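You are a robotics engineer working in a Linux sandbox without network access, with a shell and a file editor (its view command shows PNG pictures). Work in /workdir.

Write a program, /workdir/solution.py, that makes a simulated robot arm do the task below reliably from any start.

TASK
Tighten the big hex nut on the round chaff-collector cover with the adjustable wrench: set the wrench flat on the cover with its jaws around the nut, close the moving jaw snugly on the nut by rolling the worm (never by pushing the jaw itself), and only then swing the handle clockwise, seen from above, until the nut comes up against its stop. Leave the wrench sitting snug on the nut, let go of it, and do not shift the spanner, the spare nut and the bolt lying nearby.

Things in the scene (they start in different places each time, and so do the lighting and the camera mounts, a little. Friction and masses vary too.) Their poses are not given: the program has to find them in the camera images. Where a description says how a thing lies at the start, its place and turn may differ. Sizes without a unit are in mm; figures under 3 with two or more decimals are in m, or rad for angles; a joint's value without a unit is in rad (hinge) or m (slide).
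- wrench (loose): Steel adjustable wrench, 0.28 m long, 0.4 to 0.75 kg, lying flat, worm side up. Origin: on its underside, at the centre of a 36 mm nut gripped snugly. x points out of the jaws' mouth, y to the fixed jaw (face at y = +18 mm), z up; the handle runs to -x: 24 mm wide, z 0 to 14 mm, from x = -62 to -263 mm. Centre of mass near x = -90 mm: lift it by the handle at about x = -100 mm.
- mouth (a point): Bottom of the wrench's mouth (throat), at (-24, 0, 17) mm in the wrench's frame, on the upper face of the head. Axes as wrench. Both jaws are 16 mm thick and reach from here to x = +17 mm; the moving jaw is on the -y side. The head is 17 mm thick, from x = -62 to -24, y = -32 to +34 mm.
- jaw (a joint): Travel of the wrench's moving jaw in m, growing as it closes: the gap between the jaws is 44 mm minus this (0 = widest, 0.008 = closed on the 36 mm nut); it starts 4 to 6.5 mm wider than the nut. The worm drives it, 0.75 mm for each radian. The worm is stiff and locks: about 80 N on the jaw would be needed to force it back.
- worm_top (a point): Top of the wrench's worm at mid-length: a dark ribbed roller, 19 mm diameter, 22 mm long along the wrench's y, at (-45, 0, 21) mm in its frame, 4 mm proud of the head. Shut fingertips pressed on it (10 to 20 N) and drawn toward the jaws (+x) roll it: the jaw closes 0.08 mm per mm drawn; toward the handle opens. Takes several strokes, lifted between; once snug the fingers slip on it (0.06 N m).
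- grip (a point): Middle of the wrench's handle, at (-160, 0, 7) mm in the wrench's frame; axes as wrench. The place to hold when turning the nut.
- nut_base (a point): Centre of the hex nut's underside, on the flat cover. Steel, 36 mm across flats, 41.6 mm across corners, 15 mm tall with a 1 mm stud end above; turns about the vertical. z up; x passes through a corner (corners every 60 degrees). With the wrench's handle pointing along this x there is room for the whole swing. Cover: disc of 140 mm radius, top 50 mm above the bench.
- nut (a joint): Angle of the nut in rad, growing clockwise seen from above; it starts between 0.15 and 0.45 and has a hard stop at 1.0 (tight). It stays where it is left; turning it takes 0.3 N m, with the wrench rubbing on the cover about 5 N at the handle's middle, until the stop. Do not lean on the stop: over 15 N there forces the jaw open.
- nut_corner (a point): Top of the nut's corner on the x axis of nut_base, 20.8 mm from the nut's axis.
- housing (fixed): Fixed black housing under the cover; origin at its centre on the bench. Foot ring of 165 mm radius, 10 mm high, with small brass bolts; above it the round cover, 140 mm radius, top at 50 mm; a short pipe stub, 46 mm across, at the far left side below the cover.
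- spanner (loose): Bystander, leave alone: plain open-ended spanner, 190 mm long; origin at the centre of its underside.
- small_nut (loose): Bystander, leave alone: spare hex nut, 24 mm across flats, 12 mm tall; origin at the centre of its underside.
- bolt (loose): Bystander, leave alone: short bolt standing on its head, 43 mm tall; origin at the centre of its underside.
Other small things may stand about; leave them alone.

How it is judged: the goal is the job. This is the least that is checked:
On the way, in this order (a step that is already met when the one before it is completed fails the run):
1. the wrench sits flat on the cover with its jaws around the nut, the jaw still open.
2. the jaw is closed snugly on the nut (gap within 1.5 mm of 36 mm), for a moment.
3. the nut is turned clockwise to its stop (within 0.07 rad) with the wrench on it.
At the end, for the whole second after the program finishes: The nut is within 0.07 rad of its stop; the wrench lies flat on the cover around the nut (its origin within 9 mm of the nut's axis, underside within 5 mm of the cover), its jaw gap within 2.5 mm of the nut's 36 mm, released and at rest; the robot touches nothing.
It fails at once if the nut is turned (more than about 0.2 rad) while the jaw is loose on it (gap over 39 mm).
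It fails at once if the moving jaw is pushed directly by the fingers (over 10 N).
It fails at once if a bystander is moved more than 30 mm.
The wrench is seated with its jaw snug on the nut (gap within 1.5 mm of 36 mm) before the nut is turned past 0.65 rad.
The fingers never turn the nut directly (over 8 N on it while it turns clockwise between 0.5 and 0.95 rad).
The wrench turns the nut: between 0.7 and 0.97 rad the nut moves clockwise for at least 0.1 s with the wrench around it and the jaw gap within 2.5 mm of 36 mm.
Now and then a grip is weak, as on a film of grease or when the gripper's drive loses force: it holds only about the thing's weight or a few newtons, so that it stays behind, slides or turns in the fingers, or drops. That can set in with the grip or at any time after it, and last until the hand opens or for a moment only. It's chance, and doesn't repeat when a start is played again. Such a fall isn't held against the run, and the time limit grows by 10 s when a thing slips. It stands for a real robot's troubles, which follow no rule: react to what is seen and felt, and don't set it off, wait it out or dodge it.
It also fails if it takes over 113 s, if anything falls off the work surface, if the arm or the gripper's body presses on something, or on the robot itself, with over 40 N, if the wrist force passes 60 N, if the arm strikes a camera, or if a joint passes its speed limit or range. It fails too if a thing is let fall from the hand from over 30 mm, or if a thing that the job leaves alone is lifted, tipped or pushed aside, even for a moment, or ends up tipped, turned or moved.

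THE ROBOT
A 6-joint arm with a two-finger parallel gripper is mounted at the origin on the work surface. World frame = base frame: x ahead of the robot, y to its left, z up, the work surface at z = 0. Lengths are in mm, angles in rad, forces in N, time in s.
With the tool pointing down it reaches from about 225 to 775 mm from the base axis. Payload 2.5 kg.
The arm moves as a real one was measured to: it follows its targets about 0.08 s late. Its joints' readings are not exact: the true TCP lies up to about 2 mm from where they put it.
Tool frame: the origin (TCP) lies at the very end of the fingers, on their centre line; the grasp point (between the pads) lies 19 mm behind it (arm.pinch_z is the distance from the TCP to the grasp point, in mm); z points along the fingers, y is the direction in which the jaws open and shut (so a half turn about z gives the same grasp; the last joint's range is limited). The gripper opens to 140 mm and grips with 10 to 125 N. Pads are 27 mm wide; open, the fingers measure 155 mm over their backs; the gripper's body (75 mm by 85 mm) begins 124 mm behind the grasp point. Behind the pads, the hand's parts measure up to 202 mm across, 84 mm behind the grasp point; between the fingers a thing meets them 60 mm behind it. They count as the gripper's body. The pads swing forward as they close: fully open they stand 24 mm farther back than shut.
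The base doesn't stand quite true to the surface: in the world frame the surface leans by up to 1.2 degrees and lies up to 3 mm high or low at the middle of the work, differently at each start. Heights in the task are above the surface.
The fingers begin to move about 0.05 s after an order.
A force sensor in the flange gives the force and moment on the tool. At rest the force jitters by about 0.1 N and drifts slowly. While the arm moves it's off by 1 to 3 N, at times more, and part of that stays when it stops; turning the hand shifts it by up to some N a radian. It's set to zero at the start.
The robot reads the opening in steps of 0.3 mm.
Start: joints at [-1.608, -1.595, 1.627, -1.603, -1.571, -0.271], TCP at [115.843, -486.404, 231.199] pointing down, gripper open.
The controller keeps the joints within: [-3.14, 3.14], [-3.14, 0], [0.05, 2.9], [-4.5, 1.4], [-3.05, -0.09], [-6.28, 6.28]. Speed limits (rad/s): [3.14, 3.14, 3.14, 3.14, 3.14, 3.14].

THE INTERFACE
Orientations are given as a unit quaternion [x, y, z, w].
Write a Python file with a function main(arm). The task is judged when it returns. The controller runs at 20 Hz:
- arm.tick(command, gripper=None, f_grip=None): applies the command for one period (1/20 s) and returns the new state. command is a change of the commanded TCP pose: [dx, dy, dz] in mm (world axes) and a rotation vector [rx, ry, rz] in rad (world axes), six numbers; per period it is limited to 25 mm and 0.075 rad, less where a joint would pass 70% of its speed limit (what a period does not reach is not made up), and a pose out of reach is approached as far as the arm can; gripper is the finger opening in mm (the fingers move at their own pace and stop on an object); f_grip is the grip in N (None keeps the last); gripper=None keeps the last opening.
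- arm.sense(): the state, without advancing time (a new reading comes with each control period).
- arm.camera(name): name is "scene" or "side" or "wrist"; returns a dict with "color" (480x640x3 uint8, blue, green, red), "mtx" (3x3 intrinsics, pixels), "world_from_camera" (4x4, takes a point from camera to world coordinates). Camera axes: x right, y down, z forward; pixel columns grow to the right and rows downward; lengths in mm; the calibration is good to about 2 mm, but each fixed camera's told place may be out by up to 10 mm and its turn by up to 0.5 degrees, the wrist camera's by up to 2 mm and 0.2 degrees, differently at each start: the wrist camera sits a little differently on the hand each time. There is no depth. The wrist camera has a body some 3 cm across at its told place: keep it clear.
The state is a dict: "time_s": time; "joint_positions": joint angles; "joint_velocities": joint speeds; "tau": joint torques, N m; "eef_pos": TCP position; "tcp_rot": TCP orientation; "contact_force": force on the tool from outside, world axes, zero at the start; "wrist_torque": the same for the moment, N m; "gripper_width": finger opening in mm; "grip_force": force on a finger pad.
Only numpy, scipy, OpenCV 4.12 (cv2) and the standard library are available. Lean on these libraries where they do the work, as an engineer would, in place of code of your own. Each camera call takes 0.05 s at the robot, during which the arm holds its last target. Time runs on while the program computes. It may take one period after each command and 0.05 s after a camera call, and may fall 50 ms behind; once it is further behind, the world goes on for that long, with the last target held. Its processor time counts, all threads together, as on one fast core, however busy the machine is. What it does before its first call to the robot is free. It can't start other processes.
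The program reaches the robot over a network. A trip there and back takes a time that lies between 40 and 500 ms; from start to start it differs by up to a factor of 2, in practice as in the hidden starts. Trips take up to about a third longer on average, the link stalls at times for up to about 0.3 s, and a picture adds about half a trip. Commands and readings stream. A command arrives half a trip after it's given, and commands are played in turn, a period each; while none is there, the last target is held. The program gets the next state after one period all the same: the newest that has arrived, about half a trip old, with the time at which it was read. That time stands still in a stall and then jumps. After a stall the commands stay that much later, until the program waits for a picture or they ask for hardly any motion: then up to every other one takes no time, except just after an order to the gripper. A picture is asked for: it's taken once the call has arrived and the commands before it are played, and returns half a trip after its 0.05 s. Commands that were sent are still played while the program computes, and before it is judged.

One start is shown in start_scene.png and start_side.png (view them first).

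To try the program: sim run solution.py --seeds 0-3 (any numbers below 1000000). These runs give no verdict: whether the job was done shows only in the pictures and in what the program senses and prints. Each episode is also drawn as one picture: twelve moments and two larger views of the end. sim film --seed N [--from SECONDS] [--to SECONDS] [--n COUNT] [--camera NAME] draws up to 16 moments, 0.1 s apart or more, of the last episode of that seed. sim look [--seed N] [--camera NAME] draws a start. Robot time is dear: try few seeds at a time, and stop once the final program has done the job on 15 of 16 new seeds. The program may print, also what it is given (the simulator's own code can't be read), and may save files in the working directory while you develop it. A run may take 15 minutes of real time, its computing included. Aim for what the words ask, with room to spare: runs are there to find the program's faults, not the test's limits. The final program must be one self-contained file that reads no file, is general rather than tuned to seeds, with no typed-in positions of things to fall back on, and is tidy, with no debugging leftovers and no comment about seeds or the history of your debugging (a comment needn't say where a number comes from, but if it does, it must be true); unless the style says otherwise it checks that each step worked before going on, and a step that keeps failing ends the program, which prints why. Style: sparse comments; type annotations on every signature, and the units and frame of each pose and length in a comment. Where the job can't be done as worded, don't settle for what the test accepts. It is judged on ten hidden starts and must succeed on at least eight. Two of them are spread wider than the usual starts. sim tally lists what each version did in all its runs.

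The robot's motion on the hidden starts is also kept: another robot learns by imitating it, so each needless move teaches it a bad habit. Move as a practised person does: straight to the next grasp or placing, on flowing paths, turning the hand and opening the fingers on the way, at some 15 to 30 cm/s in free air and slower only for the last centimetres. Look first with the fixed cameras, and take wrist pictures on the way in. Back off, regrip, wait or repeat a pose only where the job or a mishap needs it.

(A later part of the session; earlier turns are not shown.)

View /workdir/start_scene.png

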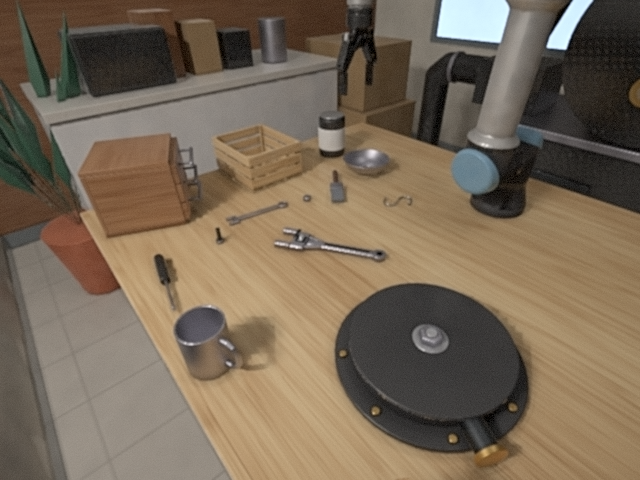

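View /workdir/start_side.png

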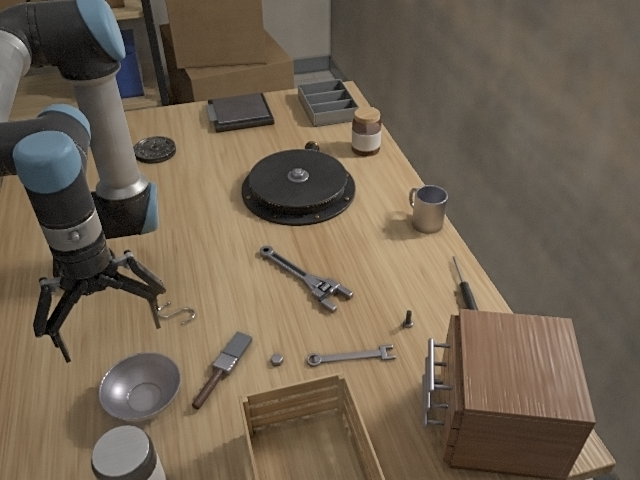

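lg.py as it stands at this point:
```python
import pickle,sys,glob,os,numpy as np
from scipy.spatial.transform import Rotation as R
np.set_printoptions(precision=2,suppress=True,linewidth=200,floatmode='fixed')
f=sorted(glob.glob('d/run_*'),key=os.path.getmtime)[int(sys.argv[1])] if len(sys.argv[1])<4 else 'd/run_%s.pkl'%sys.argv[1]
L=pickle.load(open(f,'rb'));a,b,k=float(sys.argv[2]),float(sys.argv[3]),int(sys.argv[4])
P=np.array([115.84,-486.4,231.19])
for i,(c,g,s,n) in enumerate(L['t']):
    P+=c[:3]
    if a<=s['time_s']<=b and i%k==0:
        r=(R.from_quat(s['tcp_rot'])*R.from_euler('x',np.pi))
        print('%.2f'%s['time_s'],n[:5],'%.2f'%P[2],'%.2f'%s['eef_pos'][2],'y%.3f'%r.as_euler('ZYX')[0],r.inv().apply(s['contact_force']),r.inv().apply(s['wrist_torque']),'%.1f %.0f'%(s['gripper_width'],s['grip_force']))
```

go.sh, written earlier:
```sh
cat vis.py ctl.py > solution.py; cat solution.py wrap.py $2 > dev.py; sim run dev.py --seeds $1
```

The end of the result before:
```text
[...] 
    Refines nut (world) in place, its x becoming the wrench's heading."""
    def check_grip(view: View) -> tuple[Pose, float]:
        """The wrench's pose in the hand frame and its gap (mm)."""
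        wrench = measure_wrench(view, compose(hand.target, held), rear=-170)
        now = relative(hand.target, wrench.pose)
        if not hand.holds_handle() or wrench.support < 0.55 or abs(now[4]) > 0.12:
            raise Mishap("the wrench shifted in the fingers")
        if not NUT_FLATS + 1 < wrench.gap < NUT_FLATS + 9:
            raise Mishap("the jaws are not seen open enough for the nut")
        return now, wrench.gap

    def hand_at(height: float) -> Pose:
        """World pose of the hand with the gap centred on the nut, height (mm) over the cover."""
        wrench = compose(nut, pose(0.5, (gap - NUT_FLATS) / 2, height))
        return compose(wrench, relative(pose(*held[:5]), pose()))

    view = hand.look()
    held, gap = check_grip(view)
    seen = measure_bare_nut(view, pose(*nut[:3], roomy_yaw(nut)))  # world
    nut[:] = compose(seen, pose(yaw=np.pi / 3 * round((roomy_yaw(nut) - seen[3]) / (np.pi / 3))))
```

```bash
cd /workdir; cat > tq.py <<'E'
import pickle,sys,glob,os,numpy as np
from scipy.spatial.transform import Rotation as R
np.set_printoptions(precision=2,suppress=True,linewidth=220)
for f in sorted(glob.glob('d/run_*'),key=os.path.getmtime)[-int(sys.argv[1]):]:
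    T=[t[2] for t in pickle.load(open(f,'rb'))['t'] if t[3]=='swing']
    if not T: continue
    r=R.from_quat([t['tcp_rot'] for t in T])*R.from_euler('x',np.pi);m=r.inv().apply([t['wrist_torque'] for t in T]);m-=m[0];q=m[:,2]-m[:,0]*160/310;y=r.as_euler('ZYX')[:,0];y=y[22]-y
    i=np.where(y>.15)[0];e=np.array([q[k]-np.median(q[max(i[0]-4,k-40):k]) for k in i]);k=np.argmax(e>.35)
    print(f,'noise %.2f stop at %.3f peak rise %.2f, F %.1f, over %.3f'%(e[:k-4].max(),y[i[k]],e.max(),-m[i,0].min()/.31,y.max()-y[i[k]]), 'grip min %.0f'%min(T[j]['grip_force'] for j in i[:k]),q[i[::10]])
E
python3 tq.py 18; python3 lg.py 2001166 13.5 20.3 3
```

```text
d/run_1894675.pkl noise 0.03 stop at 0.621 peak rise 0.78, F 3.8, over 0.018 grip min 25 [0.42 0.39 0.34 0.38 0.41 0.4  1.17]
d/run_1894975.pkl noise 0.02 stop at 0.690 peak rise 1.26, F 5.9, over 0.023 grip min 25 [0.4  0.42 0.41 0.39 0.37 0.39 0.38 0.38 1.64]
d/run_1895301.pkl noise 0.06 stop at 0.790 peak rise 0.75, F 4.4, over 0.022 grip min 25 [0.39 0.36 0.38 0.41 0.41 0.43 0.42 0.43 0.42 0.41 1.13]
d/run_1919205.pkl noise 0.07 stop at 0.571 peak rise 1.33, F 7.6, over 0.021 grip min 25 [0.4  0.47 0.49 0.48 0.81 1.63]
d/run_1923757.pkl noise 0.04 stop at 0.733 peak rise 1.00, F 5.0, over 0.022 grip min 25 [0.41 0.39 0.38 0.39 0.4  0.41 0.42 0.41 0.66 1.39]
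d/run_1927699.pkl noise 0.06 stop at 0.569 peak rise 0.90, F 6.4, over 0.016 grip min 25 [0.38 0.45 0.45 0.45 0.46 1.29]
d/run_1931878.pkl noise 0.03 stop at 0.643 peak rise 1.22, F 6.6, over 0.028 grip min 26 [0.37 0.38 0.37 0.35 0.36 0.37 0.36 1.52]
d/run_1951190.pkl noise 0.11 stop at 0.834 peak rise 0.92, F 6.2, over 0.023 grip min 25 [0.36 0.36 0.43 0.45 0.45 0.44 0.5  0.44 0.45 0.45 0.45 0.98 0.  ]
d/run_1956296.pkl noise 0.03 stop at 0.681 peak rise 1.22, F 7.2, over 0.023 grip min 26 [0.44 0.4  0.37 0.42 0.43 0.42 0.43 1.33]
d/run_1961855.pkl noise 0.03 stop at 0.850 peak rise 0.94, F 6.7, over 0.022 grip min 25 [0.46 0.44 0.44 0.47 0.49 0.47 0.5  0.47 0.49 0.47 0.47 0.93 0.58]
d/run_1981402.pkl noise 0.03 stop at 0.776 peak rise 1.06, F 6.3, over 0.024 grip min 26 [0.4  0.39 0.4  0.41 0.43 0.43 0.44 0.43 0.42 0.43 1.49]
d/run_1986554.pkl noise 0.02 stop at 0.573 peak rise 0.98, F 5.2, over 0.016 grip min 25 [0.41 0.41 0.35 0.34 0.33 1.32]
d/run_2000734.pkl noise 0.04 stop at 0.659 peak rise 0.87, F 6.4, over 0.022 grip min 26 [0.41 0.42 0.42 0.44 0.46 0.47 0.45 1.22]
d/run_2000737.pkl noise 0.07 stop at 0.599 peak rise 1.78, F 9.0, over 0.017 grip min 25 [ 0.39  0.41  0.4   0.47  0.4   0.42 -0.01]
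d/run_2001166.pkl noise 0.15 stop at 0.757 peak rise 1.36, F 7.6, over 0.024 grip min 25 [0.33 0.52 0.56 0.59 0.54 0.58 0.57 0.55 0.58 1.02 1.83]
d/run_2001443.pkl noise 0.02 stop at 0.665 peak rise 1.59, F 7.8, over 0.017 grip min 25 [0.42 0.42 0.39 0.42 0.41 0.41 0.42 0.79]
13.58 roll_ 67.29 68.77 y0.118 [-2.57 -3.37  0.16] [ 0.08 -0.04 -0.19] 0.0 0
13.73 roll_ 66.54 68.09 y0.118 [-2.58 -3.26  0.34] [ 0.08 -0.05 -0.19] 0.0 0
13.89 roll_ 65.79 67.29 y0.118 [-2.93 -3.27  0.19] [ 0.08 -0.03 -0.20] 0.0 0
14.04 roll_ 65.04 66.55 y0.118 [-2.51 -3.50 -0.18] [ 0.08 -0.03 -0.19] 0.0 0
14.19 roll_ 64.29 65.81 y0.118 [-2.31 -3.15  0.01] [ 0.09 -0.03 -0.18] 0.0 0
14.34 roll_ 63.54 65.05 y0.118 [-2.22 -3.33  0.20] [ 0.07 -0.04 -0.19] 0.0 0
14.49 roll_ 62.79 64.33 y0.118 [-3.98 -3.49  3.72] [ 0.11  0.30 -0.20] 0.0 2
14.64 roll_ 62.54 64.06 y0.118 [-6.57 -3.16 13.10] [ 0.18  1.22 -0.19] 0.0 6
14.79 roll_ 62.54 63.80 y0.118 [-8.64 -2.82 21.13] [ 0.23  1.72 -0.20] 0.0 10
14.94 roll_ 62.95 63.81 y0.118 [-8.71 -3.02 22.00] [ 0.22  1.76 -0.19] 0.0 11
15.08 roll_ 63.00 63.86 y0.118 [-8.08 -2.83 20.08] [ 0.24  1.52 -0.19] 0.0 10
15.24 roll_ 63.05 63.94 y0.118 [-9.86 -3.13 18.44] [ 0.11  2.20 -0.19] 0.0 9
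15.39 roll_ 63.09 63.99 y0.118 [-9.91 -3.76 18.91] [-0.02  2.28 -0.21] 0.0 9
15.53 roll_ 63.14 64.05 y0.118 [-9.55 -4.13 19.05] [-0.16  2.36 -0.18] 0.0 10
15.68 roll_ 64.25 64.08 y0.118 [-9.81 -4.62 19.05] [-0.31  2.45 -0.17] 0.0 10
15.83 roll_ 68.12 64.15 y0.118 [-9.87 -4.96 19.58] [-0.46  2.53 -0.16] 0.0 10
15.99 roll_ 67.67 64.89 y0.118 [-2.33 -3.52 -0.46] [ 0.09 -0.07 -0.20] 0.0 0
16.14 roll_ 64.52 67.92 y0.118 [-1.58 -3.29  0.47] [ 0.08 -0.11 -0.18] 0.0 0
16.29 roll_ 63.16 67.60 y0.118 [-2.68 -2.92  0.48] [ 0.09  0.08 -0.18] 0.0 0
16.43 roll_ 63.19 64.90 y0.118 [-2.37 -3.67 -0.03] [ 0.08  0.01 -0.19] 0.0 0
16.58 roll_ 63.24 63.95 y0.118 [-8.75 -2.57 17.10] [ 0.30  2.09 -0.18] 0.0 9
16.73 roll_ 63.29 64.01 y0.118 [-9.28 -3.03 16.36] [ 0.23  2.19 -0.19] 0.0 8
16.88 roll_ 63.34 64.04 y0.118 [-9.25 -3.42 16.17] [ 0.09  2.27 -0.18] 0.0 8
17.04 roll_ 63.39 64.13 y0.118 [-9.85 -3.48 16.81] [-0.07  2.34 -0.19] 0.0 8
17.18 roll_ 64.47 64.18 y0.118 [-9.73 -4.43 17.12] [-0.28  2.50 -0.18] 0.0 9
17.34 roll_ 68.24 64.25 y0.118 [-10.09  -5.85  17.21] [-0.76  2.66 -0.16] 0.0 9
17.49 roll_ 67.78 64.93 y0.118 [-2.47 -2.93 -0.36] [ 0.09 -0.04 -0.19] -0.0 0
17.64 roll_ 64.63 68.05 y0.118 [-1.39 -3.25 -0.12] [ 0.07 -0.12 -0.18] 0.0 0
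17.78 roll_ 63.28 67.80 y0.118 [-2.53 -3.18  0.54] [ 0.08  0.11 -0.18] 0.0 0
17.94 roll_ 63.31 64.85 y0.118 [-2.72 -3.48 -0.14] [ 0.07 -0.02 -0.19] 0.0 0
18.09 roll_ 63.36 63.98 y0.118 [-8.96 -2.87 16.51] [ 0.26  2.08 -0.18] 0.0 8
18.23 roll_ 63.41 64.04 y0.118 [-9.89 -3.19 15.45] [ 0.03  2.26 -0.18] 0.0 8
18.39 roll_ 63.46 64.07 y0.118 [-10.36  -5.33  16.02] [-0.54  2.40 -0.21] 0.0 8
18.53 roll_ 63.51 64.16 y0.118 [-10.48  -7.12  15.77] [-1.05  2.53 -0.21] 0.0 8
18.69 roll_ 64.58 64.18 y0.118 [-10.46  -8.86  16.32] [-1.62  2.65 -0.19] 0.0 8
18.83 roll_ 68.31 64.25 y0.118 [-11.14  -9.69  16.12] [-2.08  2.79 -0.15] 0.0 8
18.99 roll_ 67.85 65.03 y0.118 [-2.08 -3.01 -0.67] [ 0.15 -0.05 -0.20] -0.0 0
19.13 roll_ 64.70 68.00 y0.118 [-1.61 -4.15  0.05] [ 0.09 -0.11 -0.19] -0.0 0
19.29 roll_ 63.35 67.77 y0.118 [-2.69 -3.84 -0.00] [ 0.08  0.09 -0.17] -0.0 0
19.43 roll_ 63.38 65.09 y0.118 [-2.25 -3.63 -0.03] [ 0.08  0.00 -0.20] -0.0 0
19.59 roll_ 63.43 63.99 y0.118 [-8.65 -3.11 15.10] [ 0.27  2.03 -0.18] 0.0 8
19.74 roll_ 63.48 64.07 y0.118 [-10.10  -3.80  15.07] [-0.05  2.34 -0.19] 0.0 7
19.89 roll_ 63.53 64.09 y0.118 [-11.21  -5.37  15.66] [-0.57  2.84 -0.19] 0.0 8
20.03 roll_ 63.57 64.14 y0.118 [-12.29  -6.97  16.98] [-1.08  3.38 -0.19] 0.0 9
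20.19  64.28 64.19 y0.118 [-14.51  -8.26  18.41] [-1.65  3.93 -0.18] 0.0 9
```

```bash
cd /workdir; bash go.sh 104-109 | grep -v "measure_\|carry\|survey"; python3 tq.py 6 | cut -c1-95; sim run solution.py --seeds 110-115
```

```text
seed 104: ran (34.78 s, 0.43 s of it while the program computed)
  peaks (forces smoothed over 0.04 s; joint_speed as a share of its limit): {'wrist_N': 21.26, 'joint_speed': 0.5}
  printed:
      3.5 p1 locate_wrench [ 505.276 -177.639   -3.847    2.344   -0.       0.   ] gap 40.56 sup 1.00
    Mishap: the wrench slipped out of the fingers.
      7.4 p2 search_wrench [ 505.075 -176.806    0.       2.334    0.       0.   ]
      8.3 p3 locate_wrench [ 504.059 -178.621   -3.921    2.345   -0.       0.   ] gap 40.63 sup 1.00
     16.2 p5 seat rel [ 0.502  2.174 -1.499  0.     0.     0.001] w 19.6
     16.4 p6 check_seated rel [0.878 1.806 0.468 0.001] gap 40.56 sup 0.95
     23.9 p6 roll_worm strokes 4 press 13.1 max 16.4 z 20.8
     25.0 p7 check_seated rel [ 3.209  0.917 -0.324 -0.006] gap 35.83 sup 1.00
     32.3 p7 swing run 0.43 sd 0.01
     33.1 p8 check_seated rel [ 4.852 -1.79   0.649 -0.748] gap 35.96 sup 1.00
    The nut is at its stop and the wrench sits snug on it.
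    d/run_2013974.pkl
seed 105: ran (30.1 s, 0.2 s of it while the program computed)
  peaks (forces smoothed over 0.04 s; joint_speed as a share of its limit): {'wrist_N': 23.3, 'joint_speed': 0.43}
  printed:
      2.9 p1 locate_wrench [ 514.433 -175.345    3.32     1.565    0.004    0.   ] gap 42.16 sup 0.97
     10.5 p3 seat rel [ 0.552  2.896 -0.999  0.     0.     0.   ] w 19.6
     10.8 p4 check_seated rel [0.789 2.56  0.116 0.001] gap 41.91 sup 0.98
     19.0 p4 roll_worm strokes 4 press 17.1 max 22.7 z 20.8
     20.1 p5 check_seated rel [ 3.073  0.955 -0.779 -0.011] gap 36.00 sup 1.00
     27.6 p5 swing run 0.31 sd 0.03
     28.4 p6 check_seated rel [ 3.233 -1.951  0.854 -0.74 ] gap 36.14 sup 1.00
    The nut is at its stop and the wrench sits snug on it.
    d/run_2012525.pkl
seed 106: ran (29.72 s, 0.26 s of it while the program computed)
  peaks (forces smoothed over 0.04 s; joint_speed as a share of its limit): {'wrist_N': 22.23, 'joint_speed': 0.37}
  printed:
      2.4 p1 locate_wrench [ 448.39  -374.713   -3.158   -2.301    0.012   -0.   ] gap 42.92 sup 1.00
     11.6 p3 seat rel [ 0.448  3.186 -0.75  -0.     0.     0.   ] w 19.2
     11.9 p4 check_seated rel [0.805 2.869 0.354 0.001] gap 42.43 sup 0.98
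     21.1 p4 roll_worm strokes 5 press 14.4 max 17.9 z 20.3
     22.1 p5 check_seated rel [ 3.235  0.904 -0.348 -0.008] gap 35.65 sup 1.00
     27.2 p5 swing run 0.44 sd 0.02
     27.9 p6 check_seated rel [ 4.271 -1.505 -0.373 -0.573] gap 35.84 sup 1.00
    The nut is at its stop and the wrench sits snug on it.
    d/run_2011971.pkl
seed 107: ran (28.13 s, 0.16 s of it while the program computed)
  peaks (forces smoothed over 0.04 s; joint_speed as a share of its limit): {'wrist_N': 19.78, 'joint_speed': 0.46}
  printed:
      2.7 p1 locate_wrench [ 552.173 -190.429   -0.462    1.284    0.009   -0.   ] gap 40.76 sup 1.00
     10.7 p3 seat rel [ 0.546  2.373 -2.     0.     0.     0.   ] w 19.6
     11.0 p4 check_seated rel [ 1.145  2.424 -0.404 -0.   ] gap 40.77 sup 0.98
     17.5 p4 roll_worm strokes 3 press 14.1 max 15.5 z 21.0
     18.6 p5 check_seated rel [ 2.908  0.693 -0.22  -0.011] gap 36.31 sup 1.00
     25.6 p5 swing run 0.32 sd 0.02
     26.4 p6 check_seated rel [ 3.866 -1.875 -0.632 -0.706] gap 36.31 sup 1.00
    The nut is at its stop and the wrench sits snug on it.
    d/run_2011855.pkl
seed 108: ran (29.54 s, 0.33 s of it while the program computed)
  peaks (forces smoothed over 0.04 s; joint_speed as a share of its limit): {'wrist_N': 20.55, 'joint_speed': 0.49}
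  printed:
      3.1 p1 locate_wrench [580.245 -97.852   0.19    1.849   0.002   0.   ] gap 41.03 sup 0.99
     10.5 p3 seat rel [ 0.479  2.396 -1.75  -0.     0.     0.   ] w 19.6
     10.8 p4 check_seated rel [ 0.66   2.118 -0.574  0.002] gap 40.85 sup 0.97
     18.2 p4 roll_worm strokes 4 press 15.1 max 17.7 z 22.0
     19.3 p5 check_seated rel [ 3.204  0.968 -0.362 -0.009] gap 35.77 sup 1.00
     27.1 p5 swing run 0.36 sd 0.02
     27.9 p6 check_seated rel [ 4.571 -1.534 -0.224 -0.797] gap 35.95 sup 1.00
    The nut is at its stop and the wrench sits snug on it.
    d/run_2015508.pkl
seed 109: ran (28.37 s, 0.28 s of it while the program computed)
  peaks (forces smoothed over 0.04 s; joint_speed as a share of its limit): {'wrist_N': 18.08, 'joint_speed': 0.37}
  printed:
      3.0 p1 locate_wrench [ 641.442 -316.746    2.318   -1.467    0.       0.   ] gap 40.48 sup 1.00
     11.5 p3 seat rel [ 0.547  2.079 -1.249 -0.     0.     0.   ] w 19.6
     11.8 p4 check_seated rel [1.019 1.726 0.042 0.001] gap 40.02 sup 0.98
     18.2 p4 roll_worm strokes 3 press 14.0 max 16.2 z 20.8
     19.3 p5 check_seated rel [ 3.425  0.849 -0.175 -0.008] gap 35.95 sup 1.00
     25.9 p5 swing run 0.44 sd 0.02
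     26.7 p6 check_seated rel [ 2.843 -2.078  0.292 -0.688] gap 35.90 sup 1.00
    The nut is at its stop and the wrench sits snug on it.
    d/run_2015466.pkl
seed 104 drawn, picture: /workdir/pics/film_34_104.png
seed 105 drawn, picture: /workdir/pics/film_34_105.png
seed 106 drawn, picture: /workdir/pics/film_34_106.png
seed 107 drawn, picture: /workdir/pics/film_34_107.png
seed 108 drawn, picture: /workdir/pics/film_34_108.png
seed 109 drawn, picture: /workdir/pics/film_34_109.png
6 run
d/run_2011855.pkl noise 0.06 stop at 0.715 peak rise 1.14, F 6.6, over 0.021 grip min 25 [0.33 
d/run_2011971.pkl noise 0.04 stop at 0.571 peak rise 0.99, F 6.4, over 0.017 grip min 25 [ 0.42
d/run_2012525.pkl noise 0.09 stop at 0.743 peak rise 0.95, F 4.9, over 0.024 grip min 26 [0.34 
d/run_2013974.pkl noise 0.03 stop at 0.755 peak rise 1.09, F 6.1, over 0.017 grip min 26 [0.41 
d/run_2015466.pkl noise 0.02 stop at 0.693 peak rise 0.96, F 6.6, over 0.018 grip min 19 [ 0.45
d/run_2015508.pkl noise 0.02 stop at 0.796 peak rise 0.96, F 4.5, over 0.019 grip min 26 [0.4  
seed 110: ran (32.52 s, 0.2 s of it while the program computed)
  peaks (forces smoothed over 0.04 s; joint_speed as a share of its limit): {'wrist_N': 23.3, 'joint_speed': 0.36}
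  printed:
    The nut is at its stop and the wrench sits snug on it.
seed 111: ran (29.1 s, 0.19 s of it while the program computed)
  peaks (forces smoothed over 0.04 s; joint_speed as a share of its limit): {'wrist_N': 21.4, 'joint_speed': 0.41}
  printed:
    The nut is at its stop and the wrench sits snug on it.
seed 112: ran (32.79 s, 0.19 s of it while the program computed)
  peaks (forces smoothed over 0.04 s; joint_speed as a share of its limit): {'wrist_N': 21.83, 'joint_speed': 0.48}
  printed:
    Mishap: the grip is weak; taking hold again.
    The nut is at its stop and the wrench sits snug on it.
seed 113: ran (27.93 s, 0.25 s of it while the program computed)
  peaks (forces smoothed over 0.04 s; joint_speed as a share of its limit): {'wrist_N': 22.78, 'joint_speed': 0.28}
  printed:
    The nut is at its stop and the wrench sits snug on it.
seed 114: ran (30.5 s, 0.21 s of it while the program computed)
  peaks (forces smoothed over 0.04 s; joint_speed as a share of its limit): {'wrist_N': 21.29, 'joint_speed': 0.5}
  printed:
    The nut is at its stop and the wrench sits snug on it.
seed 115: ran (31.75 s, 0.24 s of it while the program computed)
  peaks (forces smoothed over 0.04 s; joint_speed as a share of its limit): {'wrist_N': 20.22, 'joint_speed': 0.41}
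  printed:
    The nut is at its stop and the wrench sits snug on it.
seed 110 drawn, picture: /workdir/pics/film_40_110.png
seed 111 drawn, picture: /workdir/pics/film_40_111.png
seed 112 drawn, picture: /workdir/pics/film_40_112.png
seed 113 drawn, picture: /workdir/pics/film_40_113.png
seed 114 drawn, picture: /workdir/pics/film_40_114.png
seed 115 drawn, picture: /workdir/pics/film_40_115.png
6 run
```

```bash
cd /workdir; for s in $(seq 100 115); do cp $(sim look --seed $s --camera side | cut -d' ' -f2) d/s_$s.png; done
python3 - <<'E'
import cv2,glob,numpy as np,ast
for o,r in(('m1.png',range(100,108)),('m2.png',range(108,116))):
    t=[]
    for s in r:
        f=cv2.imread(glob.glob(f'pics/film_*_{s}.png')[0]);e=f[675:,600:];a=cv2.resize(cv2.imread(f'd/s_{s}.png'),(600,450),interpolation=3)
        t.append(np.hstack([f[675:,130:430],cv2.addWeighted(a,.5,e,.5,0)]))
    cv2.imwrite(o,np.vstack([np.hstack(t[i:i+2]) for i in range(0,8,2)]))
for n in ast.walk(ast.parse(open('solution.py').read())):
    if isinstance(n,ast.FunctionDef) and (n.returns is None or any(a.annotation is None and a.arg!='self' for a in n.args.args)): print('unannotated',n.name)
E
grep -n "print\|open(\|seed" solution.py; wc -l solution.py; sim tally | tail -8
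```

View /workdir/m1.png

View /workdir/m2.png

```text
522:        print("Mishap: the grip is weak; taking hold again.")
745:            print(f"Mishap: {mishap}.")
753:        print("The nut is at its stop and the wrench sits snug on it.")
755:        print(f"Stopped: {mishap}.")
755 solution.py
version 11, dev.py: 1 runs, on seeds 4; peak wrist force 21 N, highest fall 52 mm, largest shift of a thing to be left alone 0 mm
version 12, dev.py: 1 runs, on seeds 5; peak wrist force 20 N, highest fall 12 mm, largest shift of a thing to be left alone 0 mm
version 13, dev.py: 1 runs, on seeds 7; peak wrist force 2 N, highest fall 0 mm, largest shift of a thing to be left alone 0 mm
version 14, dev.py: 1 runs, on seeds 18; peak wrist force 4 N, highest fall 0 mm, largest shift of a thing to be left alone 0 mm
version 15, dev.py: 1 runs, on seeds 7; peak wrist force 21 N, highest fall 18 mm, largest shift of a thing to be left alone 0 mm
version 16, dev.py: 1 runs, on seeds 18; peak wrist force 23 N, highest fall 0 mm, largest shift of a thing to be left alone 0 mm
version 17, dev.py: 10 runs, on seeds 100-109; peak wrist force 24 N, highest fall 0 mm, largest shift of a thing to be left alone 0 mm
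version 18, solution.py as it stands: 6 runs, on seeds 110-115; peak wrist force 23 N, highest fall 0 mm, largest shift of a thing to be left alone 0 mm
```

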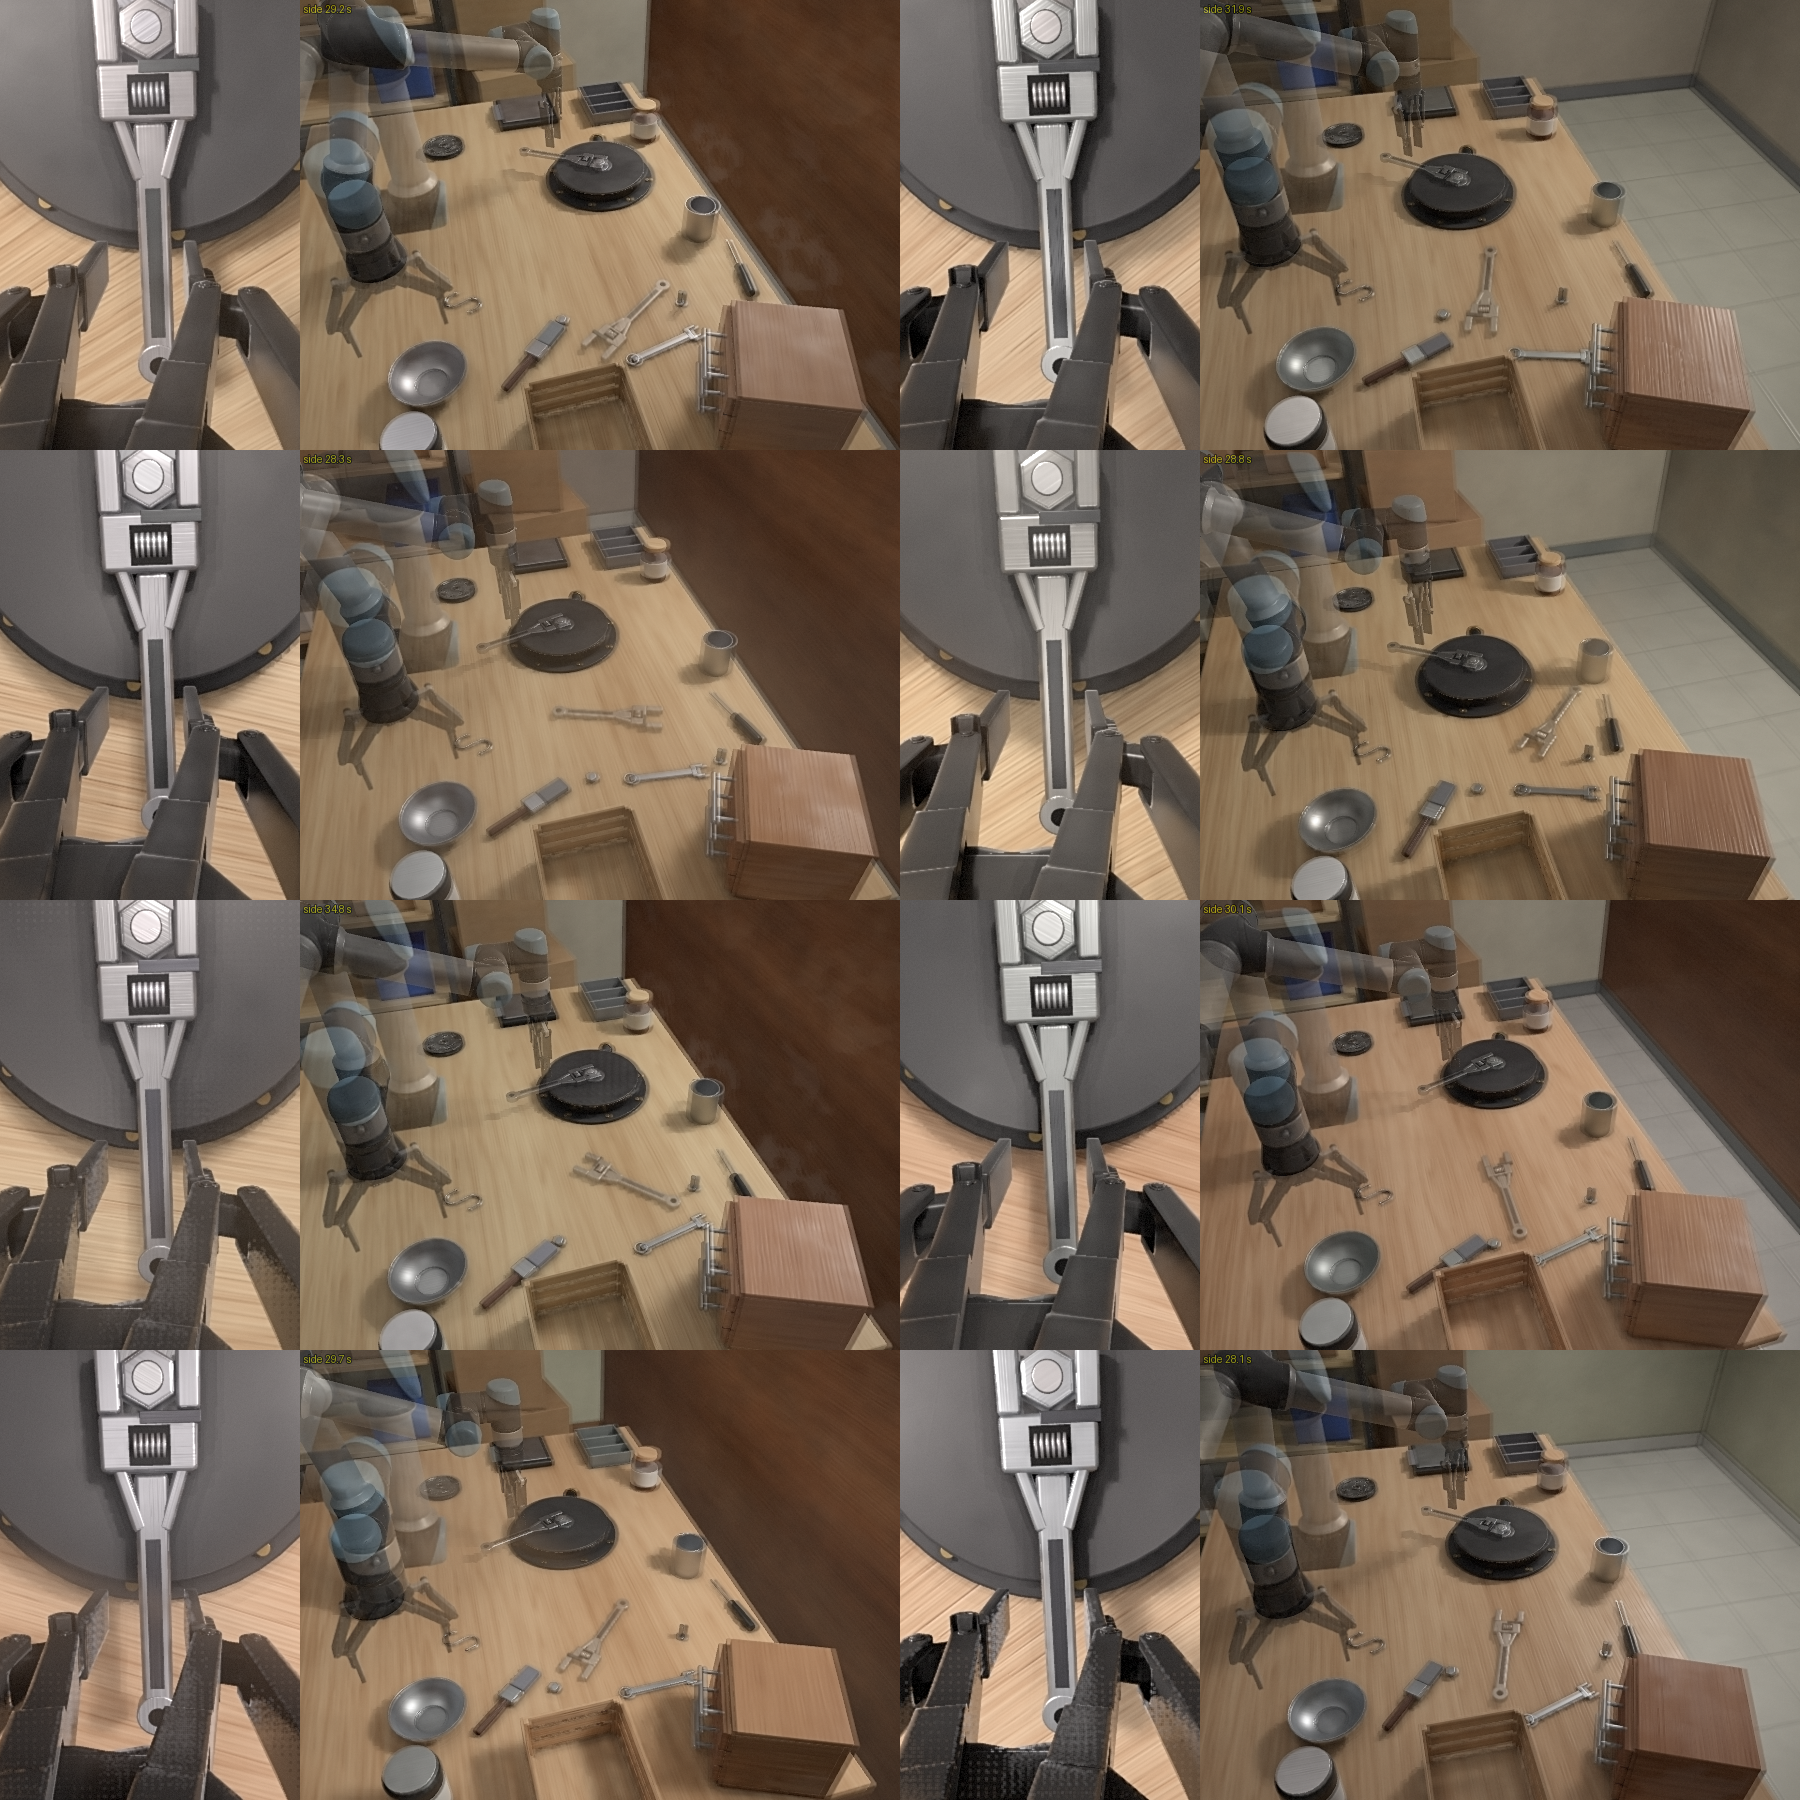

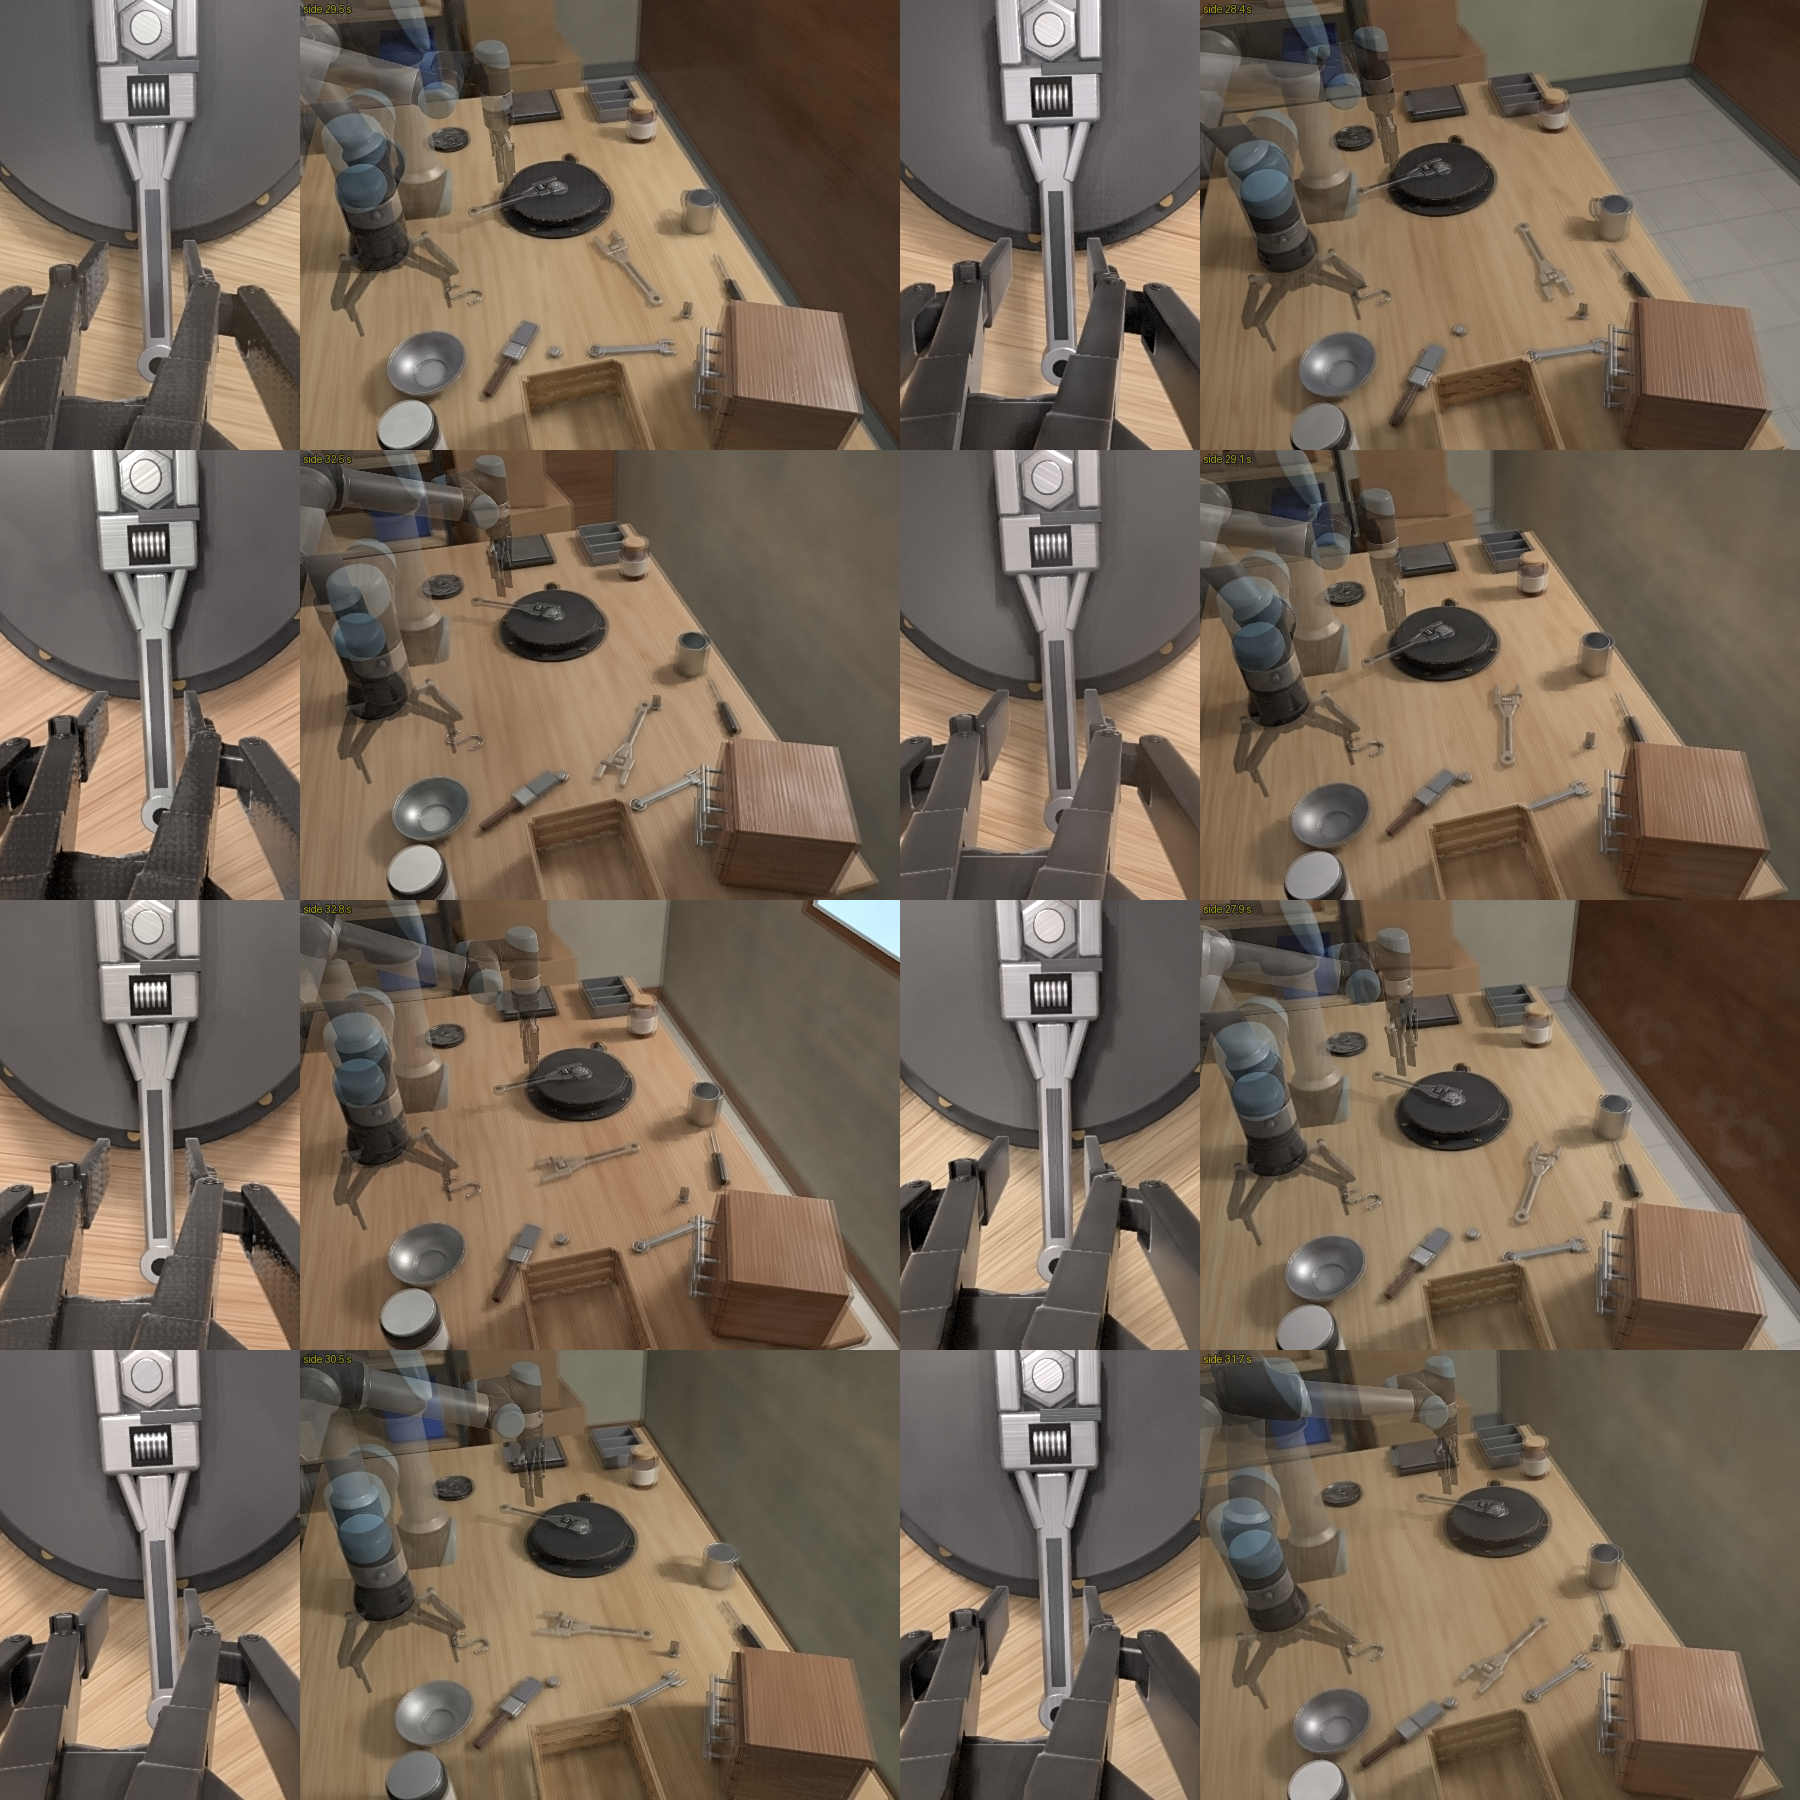

